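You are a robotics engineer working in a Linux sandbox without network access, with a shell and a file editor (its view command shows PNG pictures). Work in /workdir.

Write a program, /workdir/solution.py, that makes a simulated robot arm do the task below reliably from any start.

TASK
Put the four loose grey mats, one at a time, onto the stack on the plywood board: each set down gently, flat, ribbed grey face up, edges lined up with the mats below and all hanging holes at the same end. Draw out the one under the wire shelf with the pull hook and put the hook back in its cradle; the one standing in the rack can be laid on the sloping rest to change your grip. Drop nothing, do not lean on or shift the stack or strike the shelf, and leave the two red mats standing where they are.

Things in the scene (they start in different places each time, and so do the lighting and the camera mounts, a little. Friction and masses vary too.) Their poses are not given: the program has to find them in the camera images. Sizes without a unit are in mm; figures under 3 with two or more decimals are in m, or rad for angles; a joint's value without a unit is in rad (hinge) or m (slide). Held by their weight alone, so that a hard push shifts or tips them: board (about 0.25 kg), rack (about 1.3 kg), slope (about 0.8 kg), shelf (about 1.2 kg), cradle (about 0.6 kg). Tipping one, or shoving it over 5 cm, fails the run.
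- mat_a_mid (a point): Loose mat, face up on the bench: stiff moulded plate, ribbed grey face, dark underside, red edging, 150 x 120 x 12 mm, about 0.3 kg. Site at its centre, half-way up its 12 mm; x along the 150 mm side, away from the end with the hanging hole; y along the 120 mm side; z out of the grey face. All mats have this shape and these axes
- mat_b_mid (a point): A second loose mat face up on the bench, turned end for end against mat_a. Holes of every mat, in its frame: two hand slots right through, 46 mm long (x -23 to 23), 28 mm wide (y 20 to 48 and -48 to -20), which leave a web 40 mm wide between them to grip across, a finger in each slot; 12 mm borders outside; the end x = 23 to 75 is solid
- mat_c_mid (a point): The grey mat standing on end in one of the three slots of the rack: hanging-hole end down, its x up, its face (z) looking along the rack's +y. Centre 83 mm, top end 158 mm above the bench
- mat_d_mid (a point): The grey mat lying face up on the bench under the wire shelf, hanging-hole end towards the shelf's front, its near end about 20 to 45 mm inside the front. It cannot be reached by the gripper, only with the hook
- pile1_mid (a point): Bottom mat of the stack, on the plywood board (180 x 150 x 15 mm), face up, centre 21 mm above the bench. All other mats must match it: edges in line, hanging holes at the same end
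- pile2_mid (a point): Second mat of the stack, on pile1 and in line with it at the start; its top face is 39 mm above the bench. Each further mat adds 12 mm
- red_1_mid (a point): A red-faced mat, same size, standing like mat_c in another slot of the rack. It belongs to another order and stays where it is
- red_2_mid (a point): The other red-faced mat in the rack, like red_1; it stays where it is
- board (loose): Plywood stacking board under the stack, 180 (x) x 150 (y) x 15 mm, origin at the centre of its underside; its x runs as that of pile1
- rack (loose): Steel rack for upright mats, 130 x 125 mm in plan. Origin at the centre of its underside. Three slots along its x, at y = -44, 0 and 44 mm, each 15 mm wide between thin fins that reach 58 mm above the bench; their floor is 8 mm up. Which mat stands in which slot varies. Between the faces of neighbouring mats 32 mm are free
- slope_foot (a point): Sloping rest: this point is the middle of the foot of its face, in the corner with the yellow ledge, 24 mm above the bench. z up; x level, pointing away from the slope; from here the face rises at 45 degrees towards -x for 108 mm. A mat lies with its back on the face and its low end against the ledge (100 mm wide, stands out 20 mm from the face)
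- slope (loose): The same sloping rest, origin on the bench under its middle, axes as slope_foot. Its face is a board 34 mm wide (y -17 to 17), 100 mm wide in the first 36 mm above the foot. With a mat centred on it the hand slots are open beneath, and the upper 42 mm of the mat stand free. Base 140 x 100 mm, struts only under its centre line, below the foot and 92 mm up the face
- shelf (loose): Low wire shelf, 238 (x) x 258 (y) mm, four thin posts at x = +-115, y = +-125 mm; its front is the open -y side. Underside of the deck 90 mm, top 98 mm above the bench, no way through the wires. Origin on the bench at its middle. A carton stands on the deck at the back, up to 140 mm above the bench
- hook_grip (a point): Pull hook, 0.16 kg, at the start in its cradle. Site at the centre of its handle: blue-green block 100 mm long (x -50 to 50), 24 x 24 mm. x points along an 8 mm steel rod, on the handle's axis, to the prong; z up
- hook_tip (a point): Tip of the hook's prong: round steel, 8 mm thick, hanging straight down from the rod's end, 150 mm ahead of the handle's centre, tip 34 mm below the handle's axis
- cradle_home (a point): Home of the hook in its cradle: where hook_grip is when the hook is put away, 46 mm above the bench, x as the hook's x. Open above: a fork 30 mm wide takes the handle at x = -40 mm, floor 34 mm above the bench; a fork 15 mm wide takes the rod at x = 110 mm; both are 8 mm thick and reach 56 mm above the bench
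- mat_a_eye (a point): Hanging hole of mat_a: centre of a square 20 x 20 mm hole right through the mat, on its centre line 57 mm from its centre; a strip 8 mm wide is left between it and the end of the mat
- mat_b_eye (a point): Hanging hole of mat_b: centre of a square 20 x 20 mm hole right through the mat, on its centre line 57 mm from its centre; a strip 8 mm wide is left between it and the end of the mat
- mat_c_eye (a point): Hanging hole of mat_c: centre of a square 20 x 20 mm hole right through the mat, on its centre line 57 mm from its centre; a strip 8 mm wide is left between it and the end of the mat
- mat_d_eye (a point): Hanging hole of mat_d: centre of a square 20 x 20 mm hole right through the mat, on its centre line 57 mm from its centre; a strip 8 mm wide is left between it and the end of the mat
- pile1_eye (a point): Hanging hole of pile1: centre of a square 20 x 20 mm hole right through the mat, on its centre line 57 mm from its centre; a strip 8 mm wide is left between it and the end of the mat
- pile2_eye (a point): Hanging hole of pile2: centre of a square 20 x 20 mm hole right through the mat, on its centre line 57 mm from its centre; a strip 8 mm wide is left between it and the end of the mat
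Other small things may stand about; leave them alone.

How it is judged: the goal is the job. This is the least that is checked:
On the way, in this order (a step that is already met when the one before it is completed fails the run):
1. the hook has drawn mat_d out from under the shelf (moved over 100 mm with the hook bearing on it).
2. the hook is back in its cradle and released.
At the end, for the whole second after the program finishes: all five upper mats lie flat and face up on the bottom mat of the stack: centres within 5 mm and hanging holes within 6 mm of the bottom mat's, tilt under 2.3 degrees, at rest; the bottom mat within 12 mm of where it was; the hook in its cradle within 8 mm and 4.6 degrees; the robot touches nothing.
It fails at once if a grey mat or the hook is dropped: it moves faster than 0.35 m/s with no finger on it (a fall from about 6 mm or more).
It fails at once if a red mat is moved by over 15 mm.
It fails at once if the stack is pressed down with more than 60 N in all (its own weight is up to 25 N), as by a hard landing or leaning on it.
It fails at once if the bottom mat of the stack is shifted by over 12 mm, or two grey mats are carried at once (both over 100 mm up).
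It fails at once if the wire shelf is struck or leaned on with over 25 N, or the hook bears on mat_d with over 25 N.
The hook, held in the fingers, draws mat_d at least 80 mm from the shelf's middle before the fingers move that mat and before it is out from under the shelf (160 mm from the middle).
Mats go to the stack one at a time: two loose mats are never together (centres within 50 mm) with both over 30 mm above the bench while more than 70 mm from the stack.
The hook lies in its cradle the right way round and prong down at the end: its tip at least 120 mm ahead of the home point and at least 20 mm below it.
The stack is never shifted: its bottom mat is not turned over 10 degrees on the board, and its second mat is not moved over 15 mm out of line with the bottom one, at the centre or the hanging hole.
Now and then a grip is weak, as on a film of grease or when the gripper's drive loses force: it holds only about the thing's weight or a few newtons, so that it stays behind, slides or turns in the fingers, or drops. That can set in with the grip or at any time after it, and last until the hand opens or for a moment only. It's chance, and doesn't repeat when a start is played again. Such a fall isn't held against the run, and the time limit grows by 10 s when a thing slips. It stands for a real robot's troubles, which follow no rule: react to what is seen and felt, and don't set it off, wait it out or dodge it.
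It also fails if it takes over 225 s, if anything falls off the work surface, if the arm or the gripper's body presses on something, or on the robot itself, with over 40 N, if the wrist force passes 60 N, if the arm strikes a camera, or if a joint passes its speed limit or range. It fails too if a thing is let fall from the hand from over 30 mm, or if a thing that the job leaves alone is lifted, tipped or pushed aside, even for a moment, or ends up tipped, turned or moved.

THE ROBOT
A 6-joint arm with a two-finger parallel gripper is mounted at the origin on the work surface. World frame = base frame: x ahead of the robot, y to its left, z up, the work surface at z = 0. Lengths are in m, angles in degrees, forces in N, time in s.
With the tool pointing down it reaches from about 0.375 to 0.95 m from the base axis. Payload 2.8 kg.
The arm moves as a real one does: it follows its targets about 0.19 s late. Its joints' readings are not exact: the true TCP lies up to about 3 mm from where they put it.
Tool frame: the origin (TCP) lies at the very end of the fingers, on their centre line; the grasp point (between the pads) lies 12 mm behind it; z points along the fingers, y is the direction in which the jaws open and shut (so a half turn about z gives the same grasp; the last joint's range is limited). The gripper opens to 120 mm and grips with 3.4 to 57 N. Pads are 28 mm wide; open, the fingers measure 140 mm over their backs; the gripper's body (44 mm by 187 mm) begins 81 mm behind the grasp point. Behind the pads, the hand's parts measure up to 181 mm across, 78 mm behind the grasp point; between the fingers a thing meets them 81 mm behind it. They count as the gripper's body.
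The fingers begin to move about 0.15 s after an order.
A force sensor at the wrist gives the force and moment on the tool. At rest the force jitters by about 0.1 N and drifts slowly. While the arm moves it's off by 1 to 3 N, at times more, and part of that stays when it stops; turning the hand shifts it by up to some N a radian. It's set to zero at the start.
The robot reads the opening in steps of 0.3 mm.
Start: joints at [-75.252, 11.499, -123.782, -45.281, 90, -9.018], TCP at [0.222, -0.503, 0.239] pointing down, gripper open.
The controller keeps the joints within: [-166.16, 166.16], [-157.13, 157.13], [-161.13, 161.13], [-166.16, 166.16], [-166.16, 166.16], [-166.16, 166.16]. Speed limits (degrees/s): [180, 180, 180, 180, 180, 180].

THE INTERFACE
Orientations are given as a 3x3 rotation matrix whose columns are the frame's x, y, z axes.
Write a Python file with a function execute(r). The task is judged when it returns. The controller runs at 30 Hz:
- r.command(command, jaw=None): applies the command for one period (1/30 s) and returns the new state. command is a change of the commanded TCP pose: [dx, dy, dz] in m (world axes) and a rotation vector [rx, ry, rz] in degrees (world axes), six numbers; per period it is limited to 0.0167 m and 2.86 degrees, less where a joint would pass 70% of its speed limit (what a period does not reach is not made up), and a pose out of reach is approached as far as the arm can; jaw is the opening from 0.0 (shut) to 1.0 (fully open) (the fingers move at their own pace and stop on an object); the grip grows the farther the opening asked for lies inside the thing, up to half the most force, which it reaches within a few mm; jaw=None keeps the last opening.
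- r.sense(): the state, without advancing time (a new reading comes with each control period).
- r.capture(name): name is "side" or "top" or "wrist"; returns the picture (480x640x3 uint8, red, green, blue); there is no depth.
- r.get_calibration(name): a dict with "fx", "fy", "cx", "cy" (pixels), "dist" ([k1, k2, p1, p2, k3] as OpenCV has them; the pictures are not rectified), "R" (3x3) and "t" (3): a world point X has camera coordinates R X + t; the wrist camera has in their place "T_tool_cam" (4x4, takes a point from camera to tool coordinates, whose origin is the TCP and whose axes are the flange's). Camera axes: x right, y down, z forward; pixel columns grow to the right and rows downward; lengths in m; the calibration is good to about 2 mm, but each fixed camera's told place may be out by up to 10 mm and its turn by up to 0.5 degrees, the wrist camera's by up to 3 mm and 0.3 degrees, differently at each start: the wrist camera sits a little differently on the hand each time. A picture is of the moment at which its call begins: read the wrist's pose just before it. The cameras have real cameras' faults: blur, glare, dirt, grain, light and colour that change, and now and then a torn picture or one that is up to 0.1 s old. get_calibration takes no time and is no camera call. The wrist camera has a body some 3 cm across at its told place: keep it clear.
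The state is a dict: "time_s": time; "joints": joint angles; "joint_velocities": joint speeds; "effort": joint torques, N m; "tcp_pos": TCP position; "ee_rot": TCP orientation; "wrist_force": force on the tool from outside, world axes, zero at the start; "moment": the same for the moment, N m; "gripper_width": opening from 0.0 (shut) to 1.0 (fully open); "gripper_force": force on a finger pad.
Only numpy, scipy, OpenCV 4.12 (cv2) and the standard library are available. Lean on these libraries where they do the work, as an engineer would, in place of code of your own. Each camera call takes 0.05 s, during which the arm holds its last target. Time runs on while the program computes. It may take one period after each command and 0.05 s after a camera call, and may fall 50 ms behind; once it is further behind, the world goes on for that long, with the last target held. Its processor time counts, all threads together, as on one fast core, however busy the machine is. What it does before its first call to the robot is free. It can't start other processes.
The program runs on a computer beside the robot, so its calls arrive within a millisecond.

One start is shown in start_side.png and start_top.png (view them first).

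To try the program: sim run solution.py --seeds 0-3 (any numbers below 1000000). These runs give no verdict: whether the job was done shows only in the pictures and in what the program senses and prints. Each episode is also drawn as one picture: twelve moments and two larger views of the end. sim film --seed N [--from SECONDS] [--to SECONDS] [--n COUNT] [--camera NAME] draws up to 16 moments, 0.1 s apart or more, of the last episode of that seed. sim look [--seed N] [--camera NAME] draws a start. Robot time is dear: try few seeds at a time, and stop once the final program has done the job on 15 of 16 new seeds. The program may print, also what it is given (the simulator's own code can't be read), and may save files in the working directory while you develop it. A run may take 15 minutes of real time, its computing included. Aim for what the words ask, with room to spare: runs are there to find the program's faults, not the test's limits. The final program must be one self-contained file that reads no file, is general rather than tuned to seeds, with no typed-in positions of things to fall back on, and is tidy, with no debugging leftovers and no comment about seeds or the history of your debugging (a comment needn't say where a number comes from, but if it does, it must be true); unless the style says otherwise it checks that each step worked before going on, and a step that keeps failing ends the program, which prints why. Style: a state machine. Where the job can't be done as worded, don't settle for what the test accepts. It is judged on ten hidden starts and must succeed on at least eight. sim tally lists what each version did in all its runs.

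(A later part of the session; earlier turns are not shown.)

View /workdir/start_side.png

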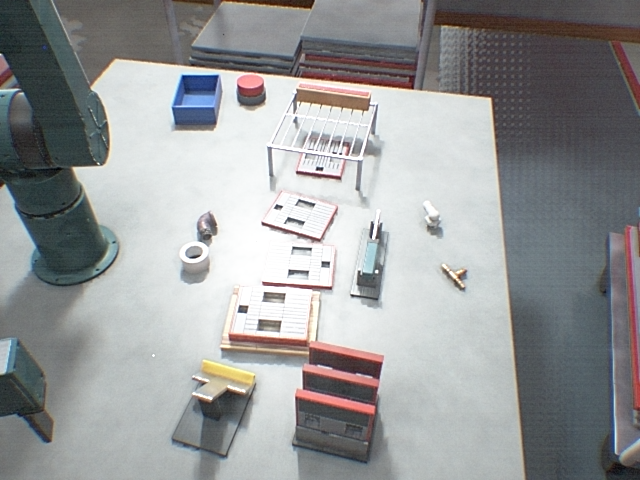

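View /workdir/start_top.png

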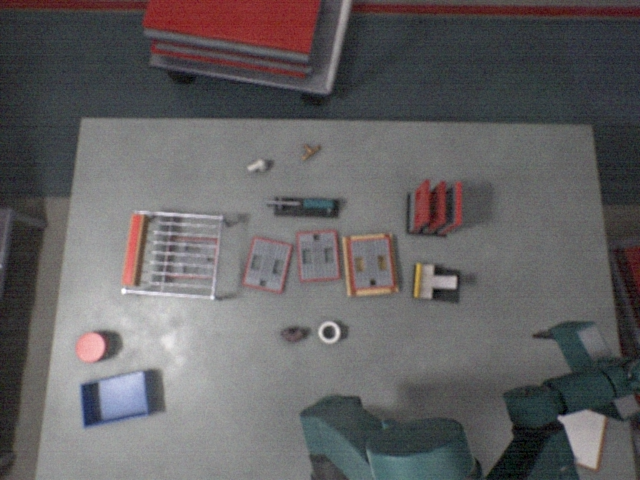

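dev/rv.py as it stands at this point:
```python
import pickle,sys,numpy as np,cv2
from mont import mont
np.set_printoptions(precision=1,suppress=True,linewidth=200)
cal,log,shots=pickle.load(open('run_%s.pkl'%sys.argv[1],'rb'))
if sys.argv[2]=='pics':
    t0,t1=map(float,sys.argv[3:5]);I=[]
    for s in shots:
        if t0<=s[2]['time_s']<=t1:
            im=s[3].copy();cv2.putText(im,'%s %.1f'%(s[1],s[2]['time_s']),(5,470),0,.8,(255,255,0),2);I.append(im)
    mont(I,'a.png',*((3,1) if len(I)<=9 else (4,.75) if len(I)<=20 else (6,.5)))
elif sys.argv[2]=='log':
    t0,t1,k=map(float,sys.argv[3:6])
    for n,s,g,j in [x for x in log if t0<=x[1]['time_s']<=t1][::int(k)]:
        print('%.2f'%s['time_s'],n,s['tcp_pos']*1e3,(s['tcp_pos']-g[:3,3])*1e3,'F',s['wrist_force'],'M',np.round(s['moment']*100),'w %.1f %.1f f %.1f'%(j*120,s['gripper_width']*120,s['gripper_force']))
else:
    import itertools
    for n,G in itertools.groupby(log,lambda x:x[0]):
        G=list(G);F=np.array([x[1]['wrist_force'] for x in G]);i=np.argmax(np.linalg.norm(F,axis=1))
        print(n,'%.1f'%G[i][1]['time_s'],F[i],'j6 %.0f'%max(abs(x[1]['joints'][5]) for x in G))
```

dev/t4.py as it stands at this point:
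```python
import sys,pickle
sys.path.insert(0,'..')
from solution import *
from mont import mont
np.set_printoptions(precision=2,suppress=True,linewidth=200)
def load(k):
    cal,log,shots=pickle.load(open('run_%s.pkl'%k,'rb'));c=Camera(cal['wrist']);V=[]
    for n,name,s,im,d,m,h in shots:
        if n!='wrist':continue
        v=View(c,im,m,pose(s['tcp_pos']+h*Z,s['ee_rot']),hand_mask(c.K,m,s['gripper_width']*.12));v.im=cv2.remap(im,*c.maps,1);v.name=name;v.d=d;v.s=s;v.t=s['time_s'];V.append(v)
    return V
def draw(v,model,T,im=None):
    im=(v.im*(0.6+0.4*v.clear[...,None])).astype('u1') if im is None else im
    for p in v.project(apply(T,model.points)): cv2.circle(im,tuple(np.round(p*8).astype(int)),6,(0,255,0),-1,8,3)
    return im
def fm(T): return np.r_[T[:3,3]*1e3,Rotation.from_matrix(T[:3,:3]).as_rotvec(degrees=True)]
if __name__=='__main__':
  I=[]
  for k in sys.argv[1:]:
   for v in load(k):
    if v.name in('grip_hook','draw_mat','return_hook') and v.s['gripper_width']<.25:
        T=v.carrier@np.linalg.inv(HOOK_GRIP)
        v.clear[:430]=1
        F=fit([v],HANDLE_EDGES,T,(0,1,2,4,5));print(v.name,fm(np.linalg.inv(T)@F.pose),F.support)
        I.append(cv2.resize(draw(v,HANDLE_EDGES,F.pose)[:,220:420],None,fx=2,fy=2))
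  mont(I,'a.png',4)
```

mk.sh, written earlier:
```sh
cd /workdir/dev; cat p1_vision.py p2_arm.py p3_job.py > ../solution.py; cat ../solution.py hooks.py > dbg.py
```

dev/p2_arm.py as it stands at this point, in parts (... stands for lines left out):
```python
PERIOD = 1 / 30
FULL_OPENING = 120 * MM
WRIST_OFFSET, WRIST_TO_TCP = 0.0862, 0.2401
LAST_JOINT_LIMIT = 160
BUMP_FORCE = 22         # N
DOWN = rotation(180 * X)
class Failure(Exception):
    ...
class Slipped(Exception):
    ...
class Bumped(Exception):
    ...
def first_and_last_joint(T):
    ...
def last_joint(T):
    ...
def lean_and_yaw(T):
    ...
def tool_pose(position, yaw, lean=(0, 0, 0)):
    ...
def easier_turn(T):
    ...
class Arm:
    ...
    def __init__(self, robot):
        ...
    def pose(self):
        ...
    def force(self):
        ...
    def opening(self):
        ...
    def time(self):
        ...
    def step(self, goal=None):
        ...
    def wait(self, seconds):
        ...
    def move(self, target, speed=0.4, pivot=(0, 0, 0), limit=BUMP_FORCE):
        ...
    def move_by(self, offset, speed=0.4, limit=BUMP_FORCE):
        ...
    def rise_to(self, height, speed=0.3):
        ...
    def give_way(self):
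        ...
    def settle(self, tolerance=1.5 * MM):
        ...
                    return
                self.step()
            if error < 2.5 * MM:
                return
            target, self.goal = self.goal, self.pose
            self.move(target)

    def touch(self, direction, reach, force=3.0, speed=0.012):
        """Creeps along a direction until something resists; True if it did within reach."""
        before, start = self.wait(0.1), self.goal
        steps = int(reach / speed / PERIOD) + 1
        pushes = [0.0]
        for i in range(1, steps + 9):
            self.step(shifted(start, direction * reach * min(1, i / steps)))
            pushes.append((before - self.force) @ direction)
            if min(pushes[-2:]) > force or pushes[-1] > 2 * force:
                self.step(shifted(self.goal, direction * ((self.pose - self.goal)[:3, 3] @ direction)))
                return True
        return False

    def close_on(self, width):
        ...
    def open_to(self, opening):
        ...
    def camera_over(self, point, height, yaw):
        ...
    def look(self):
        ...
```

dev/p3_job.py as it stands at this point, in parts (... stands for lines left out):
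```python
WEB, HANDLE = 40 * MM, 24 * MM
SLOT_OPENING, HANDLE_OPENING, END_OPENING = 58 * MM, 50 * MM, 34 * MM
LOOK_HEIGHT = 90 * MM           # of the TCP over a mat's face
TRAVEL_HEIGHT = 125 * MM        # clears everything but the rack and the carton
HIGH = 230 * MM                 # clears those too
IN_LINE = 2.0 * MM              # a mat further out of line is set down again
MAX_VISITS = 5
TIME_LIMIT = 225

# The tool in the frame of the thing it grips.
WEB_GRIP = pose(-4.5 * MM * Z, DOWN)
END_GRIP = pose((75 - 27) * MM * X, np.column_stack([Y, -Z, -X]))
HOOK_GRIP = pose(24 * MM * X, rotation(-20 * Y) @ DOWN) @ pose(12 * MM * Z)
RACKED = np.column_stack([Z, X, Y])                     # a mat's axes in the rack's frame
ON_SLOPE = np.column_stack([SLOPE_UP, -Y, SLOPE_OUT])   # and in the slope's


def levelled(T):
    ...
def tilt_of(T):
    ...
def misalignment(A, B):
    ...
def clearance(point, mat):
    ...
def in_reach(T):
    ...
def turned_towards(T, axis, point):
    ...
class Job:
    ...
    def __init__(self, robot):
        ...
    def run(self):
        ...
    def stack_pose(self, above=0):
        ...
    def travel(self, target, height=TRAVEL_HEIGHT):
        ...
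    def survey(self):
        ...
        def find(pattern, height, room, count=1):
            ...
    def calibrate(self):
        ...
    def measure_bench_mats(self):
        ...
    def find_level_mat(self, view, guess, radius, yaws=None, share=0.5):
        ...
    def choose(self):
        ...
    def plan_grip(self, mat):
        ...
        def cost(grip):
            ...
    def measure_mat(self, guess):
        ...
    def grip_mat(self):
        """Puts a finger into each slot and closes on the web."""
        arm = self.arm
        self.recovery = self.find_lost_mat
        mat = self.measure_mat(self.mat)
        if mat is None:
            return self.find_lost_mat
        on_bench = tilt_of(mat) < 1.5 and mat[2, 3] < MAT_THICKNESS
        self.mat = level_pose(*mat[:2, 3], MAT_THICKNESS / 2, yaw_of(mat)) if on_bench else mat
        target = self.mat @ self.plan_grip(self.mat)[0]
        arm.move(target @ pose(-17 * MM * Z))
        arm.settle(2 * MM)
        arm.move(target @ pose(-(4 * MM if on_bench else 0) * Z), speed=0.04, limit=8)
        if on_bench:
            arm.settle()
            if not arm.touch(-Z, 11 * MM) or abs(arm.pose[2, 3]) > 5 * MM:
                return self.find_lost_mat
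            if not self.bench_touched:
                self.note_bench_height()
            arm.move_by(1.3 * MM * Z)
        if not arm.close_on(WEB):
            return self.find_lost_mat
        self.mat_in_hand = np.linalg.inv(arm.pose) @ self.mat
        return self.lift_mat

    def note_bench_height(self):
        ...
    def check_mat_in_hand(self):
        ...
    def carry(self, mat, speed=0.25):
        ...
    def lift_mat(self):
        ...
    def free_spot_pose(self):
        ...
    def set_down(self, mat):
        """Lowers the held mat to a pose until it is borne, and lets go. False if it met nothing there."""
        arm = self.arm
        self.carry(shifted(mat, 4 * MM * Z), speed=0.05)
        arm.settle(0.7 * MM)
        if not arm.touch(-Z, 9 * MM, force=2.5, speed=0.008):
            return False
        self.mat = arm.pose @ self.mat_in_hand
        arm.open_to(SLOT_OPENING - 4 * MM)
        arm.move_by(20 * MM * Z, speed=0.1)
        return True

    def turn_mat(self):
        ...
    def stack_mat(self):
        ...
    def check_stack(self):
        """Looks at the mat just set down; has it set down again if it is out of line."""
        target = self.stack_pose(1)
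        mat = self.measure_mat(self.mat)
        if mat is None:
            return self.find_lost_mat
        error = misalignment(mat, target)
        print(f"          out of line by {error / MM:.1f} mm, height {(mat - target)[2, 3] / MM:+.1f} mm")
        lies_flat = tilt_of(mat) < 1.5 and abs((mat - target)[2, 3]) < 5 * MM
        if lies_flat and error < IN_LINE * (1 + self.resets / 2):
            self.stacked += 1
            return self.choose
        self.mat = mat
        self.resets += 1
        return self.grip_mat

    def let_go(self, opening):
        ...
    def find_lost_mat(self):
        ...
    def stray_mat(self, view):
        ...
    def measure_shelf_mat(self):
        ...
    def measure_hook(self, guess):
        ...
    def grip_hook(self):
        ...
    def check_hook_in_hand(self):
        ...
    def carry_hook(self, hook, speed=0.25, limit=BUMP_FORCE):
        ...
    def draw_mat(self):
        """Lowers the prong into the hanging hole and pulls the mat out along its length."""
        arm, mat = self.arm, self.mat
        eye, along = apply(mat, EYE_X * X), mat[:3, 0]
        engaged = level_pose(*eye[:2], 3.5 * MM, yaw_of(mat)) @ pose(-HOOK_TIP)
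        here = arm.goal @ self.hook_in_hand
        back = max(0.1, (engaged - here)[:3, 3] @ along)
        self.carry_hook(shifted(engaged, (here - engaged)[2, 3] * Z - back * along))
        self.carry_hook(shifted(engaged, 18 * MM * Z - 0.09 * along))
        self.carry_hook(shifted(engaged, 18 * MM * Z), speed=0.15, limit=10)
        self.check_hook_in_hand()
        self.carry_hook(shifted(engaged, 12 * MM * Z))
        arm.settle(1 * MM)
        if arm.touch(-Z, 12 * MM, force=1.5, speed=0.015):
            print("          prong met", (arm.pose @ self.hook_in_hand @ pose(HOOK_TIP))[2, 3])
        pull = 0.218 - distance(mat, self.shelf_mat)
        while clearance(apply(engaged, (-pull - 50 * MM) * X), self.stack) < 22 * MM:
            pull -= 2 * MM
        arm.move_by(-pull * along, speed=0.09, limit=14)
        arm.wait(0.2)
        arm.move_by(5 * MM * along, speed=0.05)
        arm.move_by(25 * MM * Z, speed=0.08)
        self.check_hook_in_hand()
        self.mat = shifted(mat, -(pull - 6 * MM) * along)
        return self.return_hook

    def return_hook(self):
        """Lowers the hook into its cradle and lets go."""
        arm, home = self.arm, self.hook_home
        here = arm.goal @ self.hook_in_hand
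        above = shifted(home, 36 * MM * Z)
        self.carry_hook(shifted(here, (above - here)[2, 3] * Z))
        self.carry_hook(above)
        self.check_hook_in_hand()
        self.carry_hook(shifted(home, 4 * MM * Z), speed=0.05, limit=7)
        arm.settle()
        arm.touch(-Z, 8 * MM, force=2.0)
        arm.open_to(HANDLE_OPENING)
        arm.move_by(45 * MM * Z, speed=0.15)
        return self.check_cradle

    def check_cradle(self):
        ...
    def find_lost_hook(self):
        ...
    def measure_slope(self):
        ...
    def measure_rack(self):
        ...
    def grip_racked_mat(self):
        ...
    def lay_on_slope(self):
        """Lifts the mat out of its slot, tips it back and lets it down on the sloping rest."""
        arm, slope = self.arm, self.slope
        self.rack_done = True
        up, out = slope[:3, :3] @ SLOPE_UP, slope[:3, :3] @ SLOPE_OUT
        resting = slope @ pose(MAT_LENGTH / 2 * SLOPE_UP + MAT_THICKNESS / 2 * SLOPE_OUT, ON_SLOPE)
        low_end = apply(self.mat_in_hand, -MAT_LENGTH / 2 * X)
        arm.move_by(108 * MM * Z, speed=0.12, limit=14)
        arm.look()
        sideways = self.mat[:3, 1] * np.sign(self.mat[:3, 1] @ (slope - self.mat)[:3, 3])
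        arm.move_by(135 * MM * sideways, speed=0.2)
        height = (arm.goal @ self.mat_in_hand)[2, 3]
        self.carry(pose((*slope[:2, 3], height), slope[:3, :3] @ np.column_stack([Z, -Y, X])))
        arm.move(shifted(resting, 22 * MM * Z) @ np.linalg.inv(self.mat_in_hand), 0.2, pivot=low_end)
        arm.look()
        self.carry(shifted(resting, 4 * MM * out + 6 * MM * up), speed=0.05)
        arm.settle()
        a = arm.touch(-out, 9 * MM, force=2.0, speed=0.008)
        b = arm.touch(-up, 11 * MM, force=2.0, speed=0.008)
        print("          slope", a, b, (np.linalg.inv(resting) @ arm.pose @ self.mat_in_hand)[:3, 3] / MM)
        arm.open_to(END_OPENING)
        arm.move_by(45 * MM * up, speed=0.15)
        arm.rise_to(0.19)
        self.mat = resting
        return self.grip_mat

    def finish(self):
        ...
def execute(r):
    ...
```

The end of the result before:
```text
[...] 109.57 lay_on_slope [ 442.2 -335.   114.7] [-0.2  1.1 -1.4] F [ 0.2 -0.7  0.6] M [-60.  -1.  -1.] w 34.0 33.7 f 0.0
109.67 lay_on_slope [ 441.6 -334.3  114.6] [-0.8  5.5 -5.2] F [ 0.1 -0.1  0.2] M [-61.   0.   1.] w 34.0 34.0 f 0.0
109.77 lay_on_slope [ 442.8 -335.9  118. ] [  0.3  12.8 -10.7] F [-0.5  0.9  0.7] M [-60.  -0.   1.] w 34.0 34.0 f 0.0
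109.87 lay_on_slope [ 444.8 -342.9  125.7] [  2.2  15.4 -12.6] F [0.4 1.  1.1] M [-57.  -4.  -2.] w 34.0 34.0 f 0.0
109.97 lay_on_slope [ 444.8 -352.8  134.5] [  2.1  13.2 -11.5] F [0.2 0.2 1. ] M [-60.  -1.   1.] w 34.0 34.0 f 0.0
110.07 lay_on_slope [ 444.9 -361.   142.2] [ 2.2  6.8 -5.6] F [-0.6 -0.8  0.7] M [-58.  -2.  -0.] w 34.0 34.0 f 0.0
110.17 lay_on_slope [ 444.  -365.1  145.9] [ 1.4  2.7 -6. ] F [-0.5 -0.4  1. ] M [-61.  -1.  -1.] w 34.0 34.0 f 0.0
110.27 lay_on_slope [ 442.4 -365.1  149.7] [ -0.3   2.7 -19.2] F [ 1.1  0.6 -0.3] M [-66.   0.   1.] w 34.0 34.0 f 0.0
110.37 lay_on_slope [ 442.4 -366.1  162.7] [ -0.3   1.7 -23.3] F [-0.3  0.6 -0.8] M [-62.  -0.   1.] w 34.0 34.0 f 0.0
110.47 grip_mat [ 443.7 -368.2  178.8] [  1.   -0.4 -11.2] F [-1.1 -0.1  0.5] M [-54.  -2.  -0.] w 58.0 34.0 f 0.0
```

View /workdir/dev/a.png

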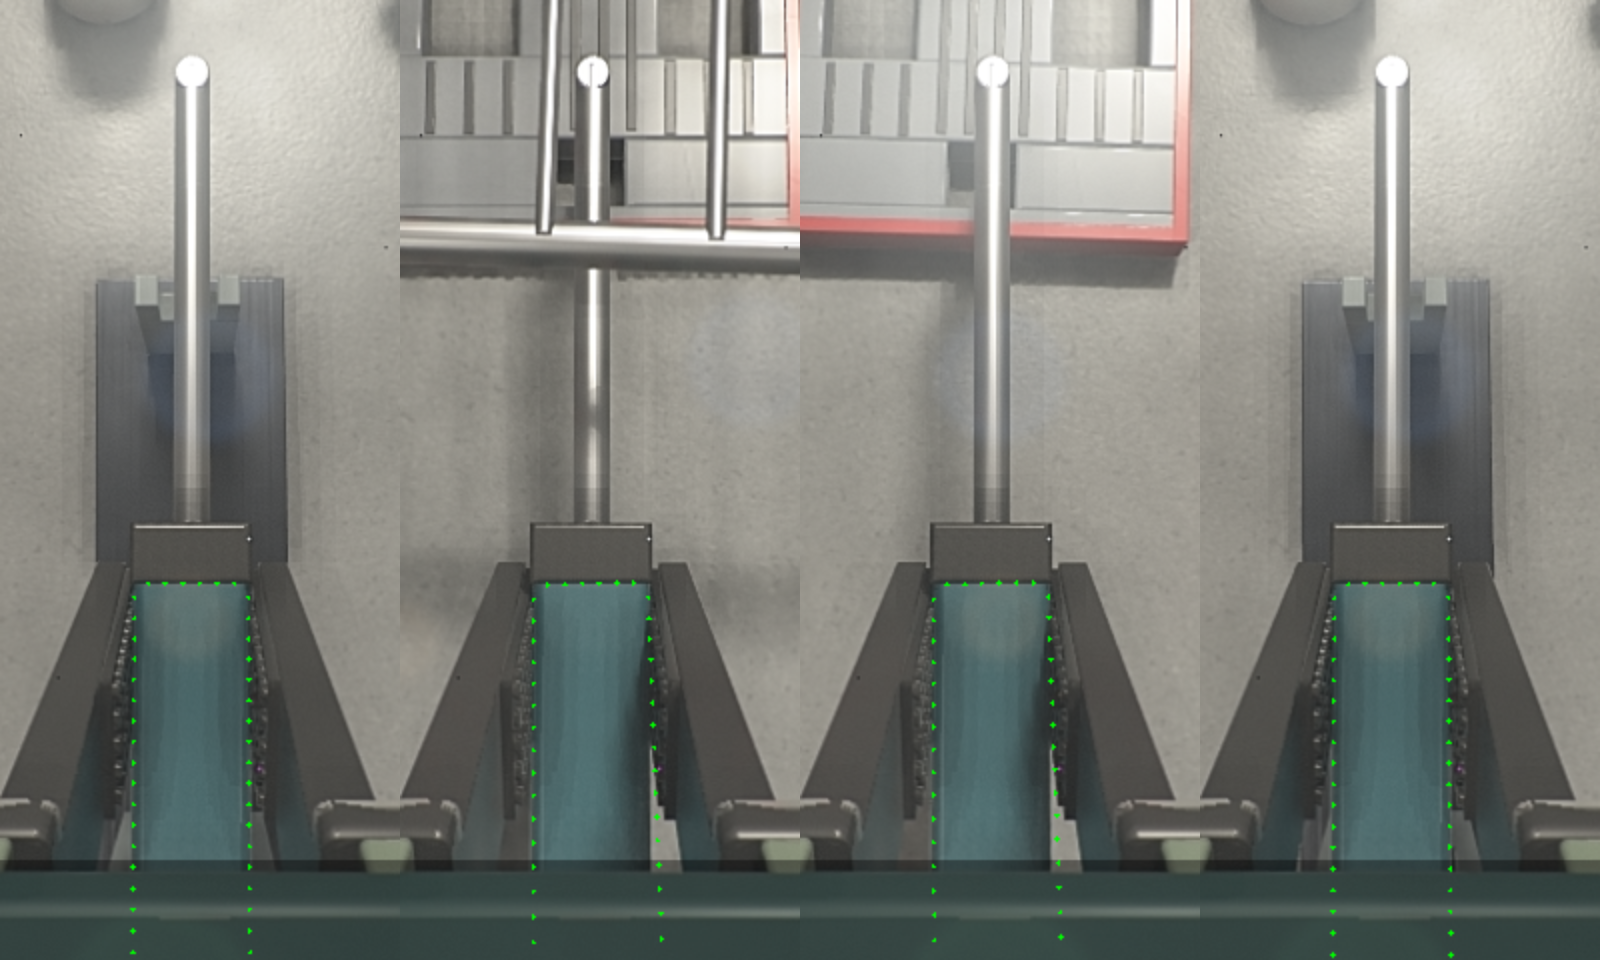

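```bash
cd /workdir/dev; python3 - <<'E'
s=open('p2_arm.py').read()
s=s.replace("def touch(self, direction, reach, force=3.0, speed=0.012):","def touch(self, direction, reach, force=1.2, speed=0.006):")
s=s.replace("if min(pushes[-2:]) > force or pushes[-1] > 2 * force:","if min(pushes[-2:]) > force or pushes[-1] > 1.6 * force:")
open('p2_arm.py','w').write(s)
s=open('p3_job.py').read()
a=s.index("        arm.move(target @ pose(-(4 * MM if");b=s.index("        if not arm.close_on(WEB)")
s=s[:a]+'''        if on_bench and not self.bench_touched:
            arm.move(target @ pose(-4 * MM * Z), speed=0.04, limit=8)
            arm.settle()
            if not arm.touch(-Z, 11 * MM):
                raise Failure("the fingers do not meet the bench where it should be")
            self.note_bench_height()
            arm.move_by(4 * MM * Z)
        arm.move(target, speed=0.03, limit=8)
        arm.wait(0.1)
'''+s[b:]
s=s.replace('''        self.carry(shifted(mat, 4 * MM * Z), speed=0.05)
        arm.settle(0.7 * MM)
        if not arm.touch(-Z, 9 * MM, force=2.5, speed=0.008):''','''        self.carry(shifted(mat, 3.5 * MM * Z), speed=0.03)
        arm.settle(0.7 * MM)
        if not arm.touch(-Z, 8 * MM):''')
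s=s.replace("        arm.move_by(20 * MM * Z, speed=0.1)\n","        arm.move_by(20 * MM * Z, speed=0.07)\n")
s=s.replace("3.5 * MM, yaw_of(mat))","4.5 * MM, yaw_of(mat))").replace("arm.move_by(25 * MM * Z, speed=0.08)","arm.move_by(22 * MM * Z, speed=0.03)")
s=s.replace("arm.touch(-Z, 8 * MM, force=2.0)","arm.touch(-Z, 8 * MM)").replace(", force=2.0, speed=0.008)",", force=1.5)")
s=s.replace("WEB_GRIP = pose(-4.5 * MM","WEB_GRIP = pose(-4.2 * MM")
s=s.replace('''height {(mat - target)[2, 3] / MM:+.1f} mm")''','''", (np.linalg.inv(target) @ mat)[:3, 3] / MM, yaw_of(mat) - yaw_of(target))''')
open('p3_job.py','w').write(s)
E
sh mk.sh; cd ..; time sim run dev/dbg.py --seeds 3-6 > dev/out.txt; cat > dev/sq.sh <<'E'
awk '/ s  [a-z_]+$/{printf "%s:%s ",$1,$3; next}{print}' $1
E
sh dev/sq.sh dev/out.txt
```

```text
seed 3: ran (114.22 s, 0.81 s of it while the program computed)
  peaks (forces smoothed over 0.04 s; joint_speed as a share of its limit): {'wrist_N': 8.49, 'joint_speed': 0.61}
  printed:
0.0:survey 0.0:calibrate 8.3:measure_bench_mats 10.3:choose 10.3:grip_mat 15.9:lift_mat 17.0:stack_mat 20.9:check_stack               out of line by 1.4 mm,  [ 0.94 -0.95 -0.02] -0.04871093726979092
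21.9:choose 21.9:grip_mat 26.1:lift_mat 30.6:stack_mat 40.0:check_stack               out of line by 1.5 mm,  [ 1.12 -1.    0.2 ] 0.027204886003867168
43.1:choose 43.1:measure_shelf_mat 46.1:grip_hook 51.5:draw_mat 60.5:return_hook 65.5:check_cradle               hook 1.229844421033769 -0.06758927291869554
66.8:grip_mat 70.9:lift_mat 75.0:stack_mat 79.2:check_stack               out of line by 1.3 mm,  [ 1.07 -0.68  0.1 ] -0.018818442406241642
80.3:choose 80.3:measure_slope 81.7:measure_rack               red [np.float32(0.7398681), np.float32(0.66350496), np.float32(0.0)]
84.4:grip_racked_mat               end [1. 1. 0. 1.] [ 0.25 -0.27  0.  ]
88.7:lay_on_slope               slope True True [ 1.22 -0.59 -1.91]
98.1:grip_mat 103.2:lift_mat 106.0:stack_mat 111.0:check_stack               out of line by 1.3 mm,  [ 1.04 -0.75  0.18] -0.013542665808603527
112.0:choose 112.0:finish     done: four mats stacked, hook in its cradle
    LOG 7160 mount [ 1.32 -0.9   2.07] h 0.37230783210231816
seed 4: ran (12.92 s, 1.24 s of it while the program computed)
  peaks (forces smoothed over 0.04 s; joint_speed as a share of its limit): {'wrist_N': 1.94, 'joint_speed': 0.6}
  printed:
0.0:survey 0.0:calibrate 8.8:measure_bench_mats 10.6:measure_bench_mats 10.8:measure_bench_mats 11.1:measure_bench_mats 11.3:measure_bench_mats 11.6:measure_bench_mats     stopped: step 'measure_bench_mats' keeps failing
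    LOG 3171 mount [ 1.13 -0.58 -2.11] h 0.0
seed 5: ran (124.54 s, 1.41 s of it while the program computed)
  peaks (forces smoothed over 0.04 s; joint_speed as a share of its limit): {'wrist_N': 9.07, 'joint_speed': 0.6}
  printed:
0.0:survey 0.0:calibrate 8.7:measure_bench_mats 10.6:choose 10.6:grip_mat               bumped
15.0:find_lost_mat 18.0:grip_mat 22.1:lift_mat 23.3:stack_mat 27.8:check_stack               out of line by 1.5 mm,  [ 1.25 -0.74  0.13] -0.02121385168606693
28.9:choose 28.9:grip_mat 32.8:lift_mat 34.0:turn_mat 37.9:grip_mat 43.8:lift_mat 47.2:stack_mat 51.5:check_stack               out of line by 1.0 mm,  [ 0.98 -0.21  0.18] 0.016078184442853694
52.6:choose 52.6:measure_shelf_mat 55.5:grip_hook 61.1:draw_mat 70.1:return_hook 75.1:check_cradle               hook 1.482479169962041 -0.10022910405352548
76.5:grip_mat 80.7:lift_mat 84.8:stack_mat 89.7:check_stack               out of line by 1.1 mm,  [ 0.94 -0.42  0.17] 0.023998858621264052
90.8:choose 90.8:measure_slope 92.5:measure_rack               red [np.float32(0.6899589), np.float32(0.6443042), np.float32(0.0)]
95.2:grip_racked_mat               end [1. 1. 0. 1.] [0.05 0.44 0.  ]
99.3:lay_on_slope               slope True True [ 1.14 -1.2  -1.97]
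108.5:grip_mat 113.7:lift_mat 116.3:stack_mat 121.2:check_stack               out of line by 1.5 mm,  [ 1.28 -0.75  0.51] -0.017925356915121426
122.3:choose 122.3:finish     done: four mats stacked, hook in its cradle
    LOG 7241 mount [-0.68 -1.18 -0.57] h 0.4199451728509017
seed 6: ran (123.29 s, 1.31 s of it while the program computed)
  peaks (forces smoothed over 0.04 s; joint_speed as a share of its limit): {'wrist_N': 8.3, 'joint_speed': 0.61}
  printed:
0.0:survey 0.0:calibrate 8.9:measure_bench_mats 10.7:choose 10.7:grip_mat 16.3:lift_mat 20.8:stack_mat 30.2:check_stack               out of line by 2.2 mm,  [ 1.35 -1.45  0.11] -0.10000882695143498
33.4:grip_mat 36.6:lift_mat 37.5:stack_mat 41.0:check_stack               out of line by 1.6 mm,  [ 1.47 -0.61  0.5 ] -0.010230066160270113
42.0:choose 42.0:grip_mat 46.2:lift_mat 47.4:stack_mat 51.8:check_stack               out of line by 1.3 mm,  [ 0.84 -0.88  0.13] -0.02070097652749814
52.8:choose 52.8:measure_shelf_mat 55.9:grip_hook 61.3:draw_mat 70.2:return_hook 75.0:check_cradle               hook 0.8634145664916896 0.24603324088799639
76.5:grip_mat 80.7:lift_mat 84.9:stack_mat 89.0:check_stack               out of line by 1.2 mm,  [ 1.1  -0.32 -0.08] 0.03611649029437669
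90.1:choose 90.1:measure_slope 91.6:measure_rack               red [np.float32(0.43799385), np.float32(0.02713933), np.float32(0.1729775)]
94.2:grip_racked_mat               end [1. 1. 1. 1.] [-4.22 -0.31  0.  ]
98.2:lay_on_slope               slope True True [ 0.59 -0.11 -1.27]
107.5:grip_mat 112.7:lift_mat 115.4:stack_mat 120.0:check_stack               out of line by 0.9 mm,  [ 0.79 -0.31  0.38] 0.03578311190954864
121.1:choose 121.1:finish     done: four mats stacked, hook in its cradle
    LOG 4962 mount [ 1.67 -1.54  2.73] h 0.37553240323938075
seed 3 drawn, picture: /workdir/pics/film_29_3.png
seed 4 drawn, picture: /workdir/pics/film_29_4.png
seed 5 drawn, picture: /workdir/pics/film_29_5.png
seed 6 drawn, picture: /workdir/pics/film_29_6.png
4 run

real	2m16.238s
user	0m0.046s
sys	0m0.005s
```

```bash
cd /workdir/dev; python3 rv.py 7241 log 13 15.2 2; python3 rv.py 7160 log 30 43 6; cat > t5.py <<'E'
from t4 import *
V=load('3171');v=V[3];I=[v.im,np.uint8(np.clip(cv2.merge([v.colours[...,0]]*3)*400,0,255))]
print(v.d.keys())
for c in [(.495,.055),(.5,.21)]:
  for r in search(v,mat_pattern,(*c,.012),.04,.002,range(-21,22,3),2):
    F=fit([v],MAT_EDGES,shifted(r,-.006*Z),UPRIGHT);print(fm(F.pose),F.support,rib_contrast(v,F.pose),rib_contrast(v,F.pose@HALF_TURN))
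I+=[x.im for x in load('4962') if x.name=='measure_rack']+[x.im for x in load('7241') if 10<x.t<18][1:3]
mont(I,'a.png')
E
python3 t5.py
```

View /workdir/dev/a.png

```text
13.01 grip_mat [496.5 213.8  12.6] [0.2 0.3 5.4] F [-0.9 -1.   0.5] M [-3. -0.  2.] w 58.0 58.1 f 0.0
13.07 grip_mat [496.2 213.7   9.9] [0.  0.2 4. ] F [-0.1 -0.7  0.7] M [-3. -1.  2.] w 58.0 58.1 f 0.0
13.14 grip_mat [496.  213.6   7.7] [-0.2  0.1  1.9] F [-0.4 -0.1  0.1] M [-3.  1.  2.] w 58.0 58.1 f 0.0
13.21 grip_mat [495.9 213.6   6.5] [-0.3  0.1  0.7] F [-0.2 -0.5 -0.3] M [-4. -0.  2.] w 58.0 58.1 f 0.0
13.28 grip_mat [496.1 213.6   6.1] [-0.2  0.1  0.3] F [-0.  -0.7  0.3] M [-4.  0.  2.] w 58.0 58.1 f 0.0
13.34 grip_mat [496.2 213.7   6. ] [-0.   0.2  0.2] F [ 0.1 -0.6  0.6] M [-4. -1.  1.] w 58.0 58.1 f 0.0
13.41 grip_mat [496.3 213.7   6. ] [0.  0.2 0.2] F [ 0.  -0.7  0.6] M [-3. -0.  2.] w 58.0 58.1 f 0.0
13.47 grip_mat [496.3 213.7   6. ] [0.1 0.2 0.6] F [ 0.1 -0.7  0.9] M [-4.  0.  1.] w 58.0 58.1 f 0.0
13.54 grip_mat [496.3 213.7   5.8] [0.1 0.2 0.8] F [-0.1 -0.7  0.7] M [-4. -1.  2.] w 58.0 58.1 f 0.0
13.61 grip_mat [496.3 213.7   5.5] [0.  0.2 0.9] F [-0.  -0.5  0.6] M [-4. -1.  2.] w 58.0 58.1 f 0.0
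13.68 grip_mat [496.3 213.7   5.1] [0.  0.2 0.9] F [-0.1 -0.9  0.5] M [-4. -0.  2.] w 58.0 58.1 f 0.0
13.74 grip_mat [496.2 213.7   4.7] [-0.   0.2  0.8] F [ 0.2 -1.1  0.6] M [-4.  0.  2.] w 58.0 58.1 f 0.0
13.81 grip_mat [496.2 213.7   4.3] [-0.   0.2  0.8] F [ 0.2 -0.9  0.5] M [-3. -1.  2.] w 58.0 58.1 f 0.0
13.88 grip_mat [496.2 213.7   3.9] [-0.1  0.2  0.8] F [-0.1 -1.   0.5] M [-4. -1.  2.] w 58.0 58.1 f 0.0
13.94 grip_mat [496.2 213.7   3.5] [-0.1  0.2  0.8] F [ 0.1 -0.7  0.6] M [-4. -0.  1.] w 58.0 58.1 f 0.0
14.01 grip_mat [496.2 213.7   3.1] [-0.   0.2  0.8] F [ 0.  -0.6  1. ] M [-4.  1.  1.] w 58.0 58.1 f 0.0
14.07 grip_mat [496.2 213.7   2.7] [-0.1  0.2  0.8] F [-0.1 -0.7  0.6] M [-3.  1.  2.] w 58.0 58.1 f 0.0
14.14 grip_mat [496.2 213.7   2.3] [-0.   0.2  0.8] F [-0.5 -0.5  0.8] M [-3.  1.  2.] w 58.0 58.1 f 0.0
14.21 grip_mat [496.2 213.7   1.9] [-0.   0.2  0.8] F [-0.  -0.4  0.8] M [-3.  1.  2.] w 58.0 58.1 f 0.0
14.28 grip_mat [496.2 213.7   1.5] [-0.1  0.2  0.8] F [ 0.2 -0.7  0.5] M [-3. -1.  2.] w 58.0 58.1 f 0.0
14.34 grip_mat [496.2 213.5   1.1] [-0.   0.1  0.8] F [ 0.1 -0.6  0.4] M [-3.  1.  1.] w 58.0 58.1 f 0.0
14.41 grip_mat [496.2 213.5   0.7] [-0.   0.   0.8] F [ 0.2 -0.6  0.7] M [-3.  0.  1.] w 58.0 58.1 f 0.0
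14.47 grip_mat [496.2 213.5   0.3] [-0.   0.   0.8] F [-0.  -0.8  0.5] M [-4.  0.  1.] w 58.0 58.1 f 0.0
14.54 grip_mat [496.2 213.5  -0.1] [-0.   0.1  0.8] F [-0.1 -0.8  1. ] M [-3.  0.  2.] w 58.0 58.1 f 0.0
14.61 grip_mat [496.3 213.5  -0.4] [0.  0.  0.9] F [-2.2 -0.6  4.2] M [-16.  44.  -7.] w 58.0 58.1 f 1.8
14.68 grip_mat [496.2 213.5  -0.4] [ 0.   0.  -0.5] F [-4.3 -1.1  7.8] M [-35.  80. -12.] w 58.0 58.1 f 3.6
14.74 grip_mat [496.2 213.5  -0.4] [ 0.   0.  -0.9] F [-4.5 -0.8  7.6] M [-35.  88. -13.] w 58.0 58.1 f 3.5
14.81 grip_mat [496.2 213.5  -0.4] [ 0.   0.  -2.5] F [-4.8 -1.1  7.9] M [-37.  91. -14.] w 58.0 58.1 f 3.7
14.88 grip_mat [496.3 213.5  -0.4] [ 0.   0.  -4.1] F [-4.5 -0.9  7.8] M [-37.  90. -13.] w 58.0 58.1 f 3.6
14.94 grip_mat [496.2 213.5  -0.4] [-0.   0.  -4.5] F [-3.4 -1.   4.8] M [-26.  62.  -9.] w 58.0 58.1 f 2.2
15.01 grip_mat [496.8 213.6   0.2] [ 0.6  0.1 -3.6] F [ 0.5 -0.1  0.6] M [-6. -1.  2.] w 58.0 58.1 f 0.0
15.07 find_lost_mat [497.3 213.9   1. ] [0.9 0.3 0.9] F [ 0.1 -0.   1.5] M [ 0. -1.  2.] w 58.0 58.1 f 0.0
15.14 find_lost_mat [496.6 213.5   0.4] [ 0.2 -0.1  0.2] F [-0.6 -0.9 -0.1] M [-7.  6.  2.] w 58.0 58.1 f 0.0
30.00 lift_mat [475.6 129.7  65. ] [-0.  -0.3 -0.1] F [-0.6 -0.8 -1.8] M [-1. -0.  1.] w 26.1 39.7 f 28.5
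30.20 lift_mat [475.6 129.7  65. ] [ 0.  -0.3 -0.1] F [-0.7 -1.6 -2.1] M [-1. -0. -1.] w 26.1 39.7 f 28.5
30.40 lift_mat [475.4 130.3  65.1] [-0.   0.3 -0. ] F [ 0.4 -6.3 -1.5] M [-47. -10.   0.] w 26.1 39.7 f 28.5
30.60 lift_mat [470.  163.2  67.1] [-5.4 33.2  1.9] F [-0.2 -0.8 -0.6] M [16. -1.  1.] w 26.1 39.7 f 28.5
30.80 stack_mat [468.8 175.8  67.4] [-6.5 47.1  2.3] F [ 0.1  0.  -1.5] M [ 5. -1.  1.] w 26.1 39.7 f 28.5
31.00 stack_mat [467.8 176.2  66.1] [-6.4 55.9  1. ] F [ 0.8  0.4 -1.9] M [ 8. -0.  1.] w 26.1 39.7 f 28.5
31.20 stack_mat [468.8 168.7  64.9] [-4.2 59.1 -0.2] F [-0.4  1.1 -0.9] M [ 4. -6.  0.] w 26.1 39.7 f 28.5
31.40 stack_mat [466.9 157.3  63.8] [-4.8 58.3 -1.4] F [-0.2  0.3 -1.8] M [ 4. -2.  0.] w 26.1 39.7 f 28.5
31.60 stack_mat [465.6 146.7  63.8] [-4.7 58.3 -1.4] F [-0.  -0.5 -1.4] M [ 3. -2.  0.] w 26.1 39.7 f 28.5
31.80 stack_mat [464.3 136.   63.7] [-4.7 58.2 -1.4] F [-1.  -0.  -2.6] M [ 1. -3.  0.] w 26.1 39.7 f 28.5
32.00 stack_mat [462.4 125.2  63.2] [-5.4 58.  -1.9] F [-0.8 -0.8 -2.6] M [ 1. -5.  1.] w 26.1 39.7 f 28.5
32.20 stack_mat [459.5 114.4  61.9] [-6.9 57.8 -3.2] F [-1.9 -0.3 -2.9] M [-0. -3. -0.] w 26.1 39.7 f 28.5
32.40 stack_mat [458.4 103.8  62.1] [-6.7 57.8 -3.1] F [-0.7 -1.1 -2.5] M [-1. -5.  0.] w 26.1 39.7 f 28.5
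32.60 stack_mat [457.3  93.1  62.2] [-6.6 57.8 -2.9] F [ 0.4 -2.3 -2.4] M [-3. -5. -0.] w 26.1 39.7 f 28.5
32.80 stack_mat [456.6  82.4  63.1] [-6.  57.7 -2. ] F [-1.2  0.9 -1.2] M [-4. -5.  0.] w 26.1 39.7 f 28.5
33.00 stack_mat [456.2  71.7  64.5] [-5.1 57.6 -0.6] F [-0.9 -1.7 -2.4] M [-4. -3. -0.] w 26.1 39.7 f 28.5
33.20 stack_mat [456.1  61.   66.2] [-3.9 57.5  1.1] F [-2.  -0.  -1.8] M [-4. -4.  0.] w 26.1 39.7 f 28.5
33.40 stack_mat [454.8  50.3  66.1] [-3.9 57.4  1. ] F [ 1.1 -1.6 -1.9] M [-6. -1. -0.] w 26.1 39.7 f 28.5
33.60 stack_mat [453.5  39.6  66. ] [-3.9 57.3  0.9] F [ 0.8 -1.  -2. ] M [-6.  0.  0.] w 26.1 39.7 f 28.5
33.80 stack_mat [452.4  29.3  66. ] [-3.7 57.7  0.9] F [-0.3  0.1 -2.4] M [-6.  1. -1.] w 26.1 39.7 f 28.5
34.00 stack_mat [451.3  19.4  66. ] [-3.6 58.3  0.9] F [ 1.7 -0.9 -1. ] M [-1.  2. -0.] w 26.1 39.7 f 28.5
34.20 stack_mat [450.    8.6  66. ] [-3.5 58.2  0.9] F [ 1.2 -1.5 -1.9] M [-4.  4. -0.] w 26.1 39.7 f 28.5
34.40 stack_mat [448.8  -2.1  65.9] [-3.4 58.1  0.8] F [-0.7 -1.4 -3.6] M [-3.  4.  0.] w 26.1 39.7 f 28.5
34.60 stack_mat [447.6 -12.7  65.9] [-3.4 58.   0.8] F [ 0.4  0.3 -1.8] M [-2.  5.  0.] w 26.1 39.7 f 28.5
34.80 stack_mat [446.3 -23.4  65.9] [-3.3 58.   0.8] F [-0.8 -0.2 -2.5] M [-1.  5.  1.] w 26.1 39.7 f 28.5
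35.00 stack_mat [445.2 -34.1  65.9] [-3.2 57.9  0.8] F [ 0.5  0.7 -2.8] M [0. 4. 1.] w 26.1 39.7 f 28.5
35.20 stack_mat [443.8 -44.7  65.8] [-3.3 57.9  0.7] F [-0.2 -0.9 -3.1] M [1. 1. 0.] w 26.1 39.7 f 28.5
35.40 stack_mat [439.3 -54.3  63.1] [-6.5 58.2 -2. ] F [ 0.3  1.3 -1.9] M [ 2.  3. -0.] w 26.1 39.7 f 28.5
35.60 stack_mat [436.7 -61.7  62.5] [-8.8 54.2 -2.6] F [-1.2 -0.9 -2.1] M [ 1.  5. -1.] w 26.1 39.7 f 28.5
35.80 stack_mat [436.9 -64.4  63. ] [-8.6 51.5 -2.1] F [ 0.3 -0.8 -2.1] M [2. 2. 0.] w 26.1 39.7 f 28.5
36.00 stack_mat [437.5 -66.   64.2] [-8.  49.9 -0.9] F [ 0.3 -0.1 -1.8] M [ 2.  0. -0.] w 26.1 39.7 f 28.5
36.20 stack_mat [437.6 -66.6  64.6] [-7.8 49.3 -0.5] F [ 0.1 -0.1 -2.1] M [2. 0. 0.] w 26.1 39.7 f 28.5
36.40 stack_mat [437.7 -66.8  64.7] [-7.8 49.1 -0.4] F [-0.1 -0.6 -2.3] M [2. 1. 1.] w 26.1 39.7 f 28.5
36.60 stack_mat [437.7 -66.8  64.8] [-7.7 49.1 -0.3] F [-0.1 -0.4 -2.2] M [ 2.  1. -0.] w 26.1 39.7 f 28.5
36.80 stack_mat [437.7 -66.8  64.8] [-7.7 49.1 -0.3] F [ 0.  -0.5 -2.2] M [ 2.  1. -0.] w 26.1 39.7 f 28.5
37.00 stack_mat [437.6 -68.2  64.6] [-1.9 10.1 -0.6] F [-0.7  0.  -2. ] M [13.  2. -1.] w 26.1 39.7 f 28.5
37.20 stack_mat [441.2 -92.2  64.5] [-3.8 20.7 -0.7] F [ 1.2 -0.1 -2.7] M [-0.  0. -1.] w 26.1 39.7 f 28.5
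37.40 stack_mat [ 444.7 -113.5   64.9] [-0.7  2.4 -0.2] F [ 1.4 -1.  -1.5] M [-8. -2.  1.] w 26.1 39.7 f 28.5
37.65 stack_mat [ 445.1 -115.5   64.6] [-0.4  0.4 -0.5] F [ 0.5 -0.6 -1.7] M [-2. -0. -0.] w 26.1 39.7 f 28.5
37.85 stack_mat [ 445.6 -115.8   64.8] [0.2 0.1 3.5] F [-0.  -0.7 -2. ] M [-2.  1.  0.] w 26.1 39.7 f 28.5
38.05 stack_mat [ 445.3 -115.9   60.2] [-0.1  0.2  3.6] F [ 0.8 -0.6 -1.8] M [-2. -0.  1.] w 26.1 39.7 f 28.5
38.25 stack_mat [ 445.2 -116.    56.6] [-0.2  0.   0.1] F [-0.  -0.7 -1.7] M [-4. -0. -0.] w 26.1 39.7 f 28.5
38.45 stack_mat [ 445.4 -116.    56.3] [-0.   0.   0.1] F [-0.1 -0.6 -2. ] M [-4.  1. -0.] w 26.1 39.7 f 28.5
38.65 stack_mat [ 445.4 -116.    55.4] [-0.   0.   0.4] F [ 0.  -0.8 -2. ] M [-5. -1.  0.] w 26.1 39.7 f 28.5
38.85 stack_mat [ 445.4 -116.    54.2] [-0.   0.   0.4] F [ 0.  -0.7 -2.1] M [-3.  0.  0.] w 26.1 39.7 f 28.5
39.05 stack_mat [ 446.  -116.4   53.7] [ 0.6 -0.4 -0.5] F [-0.3 -0.   2.1] M [-13.   3.  -1.] w 29.1 39.7 f 28.5
39.25 stack_mat [ 446.  -116.5   53.7] [ 0.6 -0.4 -0.5] F [-0.3 -0.   1.7] M [-16.  -2.  -2.] w 47.1 39.7 f 28.5
39.45 stack_mat [ 446.1 -116.2   53.6] [ 0.7 -0.2 -0.5] F [ 0.2 -0.6  0.7] M [-3. -2. -1.] w 54.0 48.9 f 0.0
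39.65 stack_mat [ 445.9 -116.1   53.5] [ 0.5 -0.1 -3.1] F [0.1 0.1 0.7] M [-3. -1. -0.] w 54.0 53.8 f 0.0
39.85 stack_mat [ 446.4 -116.3   60.3] [ 1.  -0.3 -9.4] F [-1.5 -0.6 -1. ] M [-2.  0.  0.] w 54.0 54.1 f 0.0
40.05 check_stack [ 448.  -117.1   72.6] [ 2.6 -1.1 -1.6] F [-0.2 -0.5  1. ] M [-3. -1.  0.] w 58.0 54.1 f 0.0
40.25 check_stack [ 445.9 -116.1   74.4] [ 0.5 -0.1 -2.9] F [-0.5  0.2  0.4] M [-2.  0. -0.] w 58.0 57.8 f 0.0
40.45 check_stack [ 445.8 -116.1   79. ] [ 0.3 -0.  -5.1] F [ 0.5 -0.3  0.4] M [-2. -1.  0.] w 58.0 58.1 f 0.0
40.65 check_stack [ 445.9 -116.1   85.7] [ 0.3 -0.1 -5.3] F [-1.1 -0.3  0.8] M [-2. -0.  0.] w 58.0 58.1 f 0.0
40.85 check_stack [ 445.9 -116.4   92.7] [ 0.2 -0.4 -5.3] F [0.2 1.7 2.1] M [-2. -1.  0.] w 58.0 58.1 f 0.0
41.05 check_stack [ 445.5 -116.6   99.6] [-0.2 -0.6 -5.5] F [-1.4 -0.4 -0.1] M [-2. -1.  0.] w 58.0 58.1 f 0.0
41.25 check_stack [ 445.  -116.7  106.4] [-0.9 -0.6 -5.7] F [ 1.  -0.6  2.7] M [-2.  0.  0.] w 58.0 58.1 f 0.0
41.45 check_stack [ 444.1 -116.6  113. ] [-1.8 -0.5 -6.1] F [-1.3 -2.8 -0.2] M [-2. -0.  1.] w 58.0 58.1 f 0.0
41.65 check_stack [ 442.9 -116.3  119.4] [-3.1 -0.3 -6.7] F [ 0.  -0.6 -1.1] M [-2. -1. -0.] w 58.0 58.1 f 0.0
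41.85 check_stack [ 441.6 -116.1  125.6] [-4.5 -0.  -7.5] F [-0.4 -1.7 -0.3] M [-2. -1.  0.] w 58.0 58.1 f 0.0
42.05 check_stack [ 441.  -116.1  132.2] [-5.1 -0.1 -7.9] F [-0.9 -0.6  1.9] M [-2. -1.  0.] w 58.0 58.1 f 0.0
42.25 check_stack [ 440.9 -116.4  139.1] [-5.3 -0.3 -8. ] F [-0.3  0.6  0.4] M [-2. -1.  0.] w 58.0 58.1 f 0.0
42.45 check_stack [ 440.9 -116.5  146. ] [-5.4 -0.5 -7.7] F [ 1.2 -0.6 -0.9] M [-1. -2. -0.] w 58.0 58.1 f 0.0
42.65 check_stack [ 441.2 -116.4  151.4] [-5.2 -0.4 -4.5] F [-0.9  0.3  1.6] M [-1. -1.  0.] w 58.0 58.1 f 0.0
42.85 check_stack [ 442.2 -116.5  153.2] [-4.1 -0.5 -2.6] F [-0.2 -0.5 -0.3] M [-1. -0.  0.] w 58.0 58.1 f 0.0
dict_keys(['way_out', 'stack', 'rack', 'hook', 'ledge', 'shelf', 'free_spot'])
[497.52  56.92   6.68   0.     0.    10.26] [1. 1. 1. 1.] -0.013389885 0.35206535
[500.99 210.56   5.98   0.     0.     7.19] [ 1.  1.  1. nan] nan -0.0060623884
```

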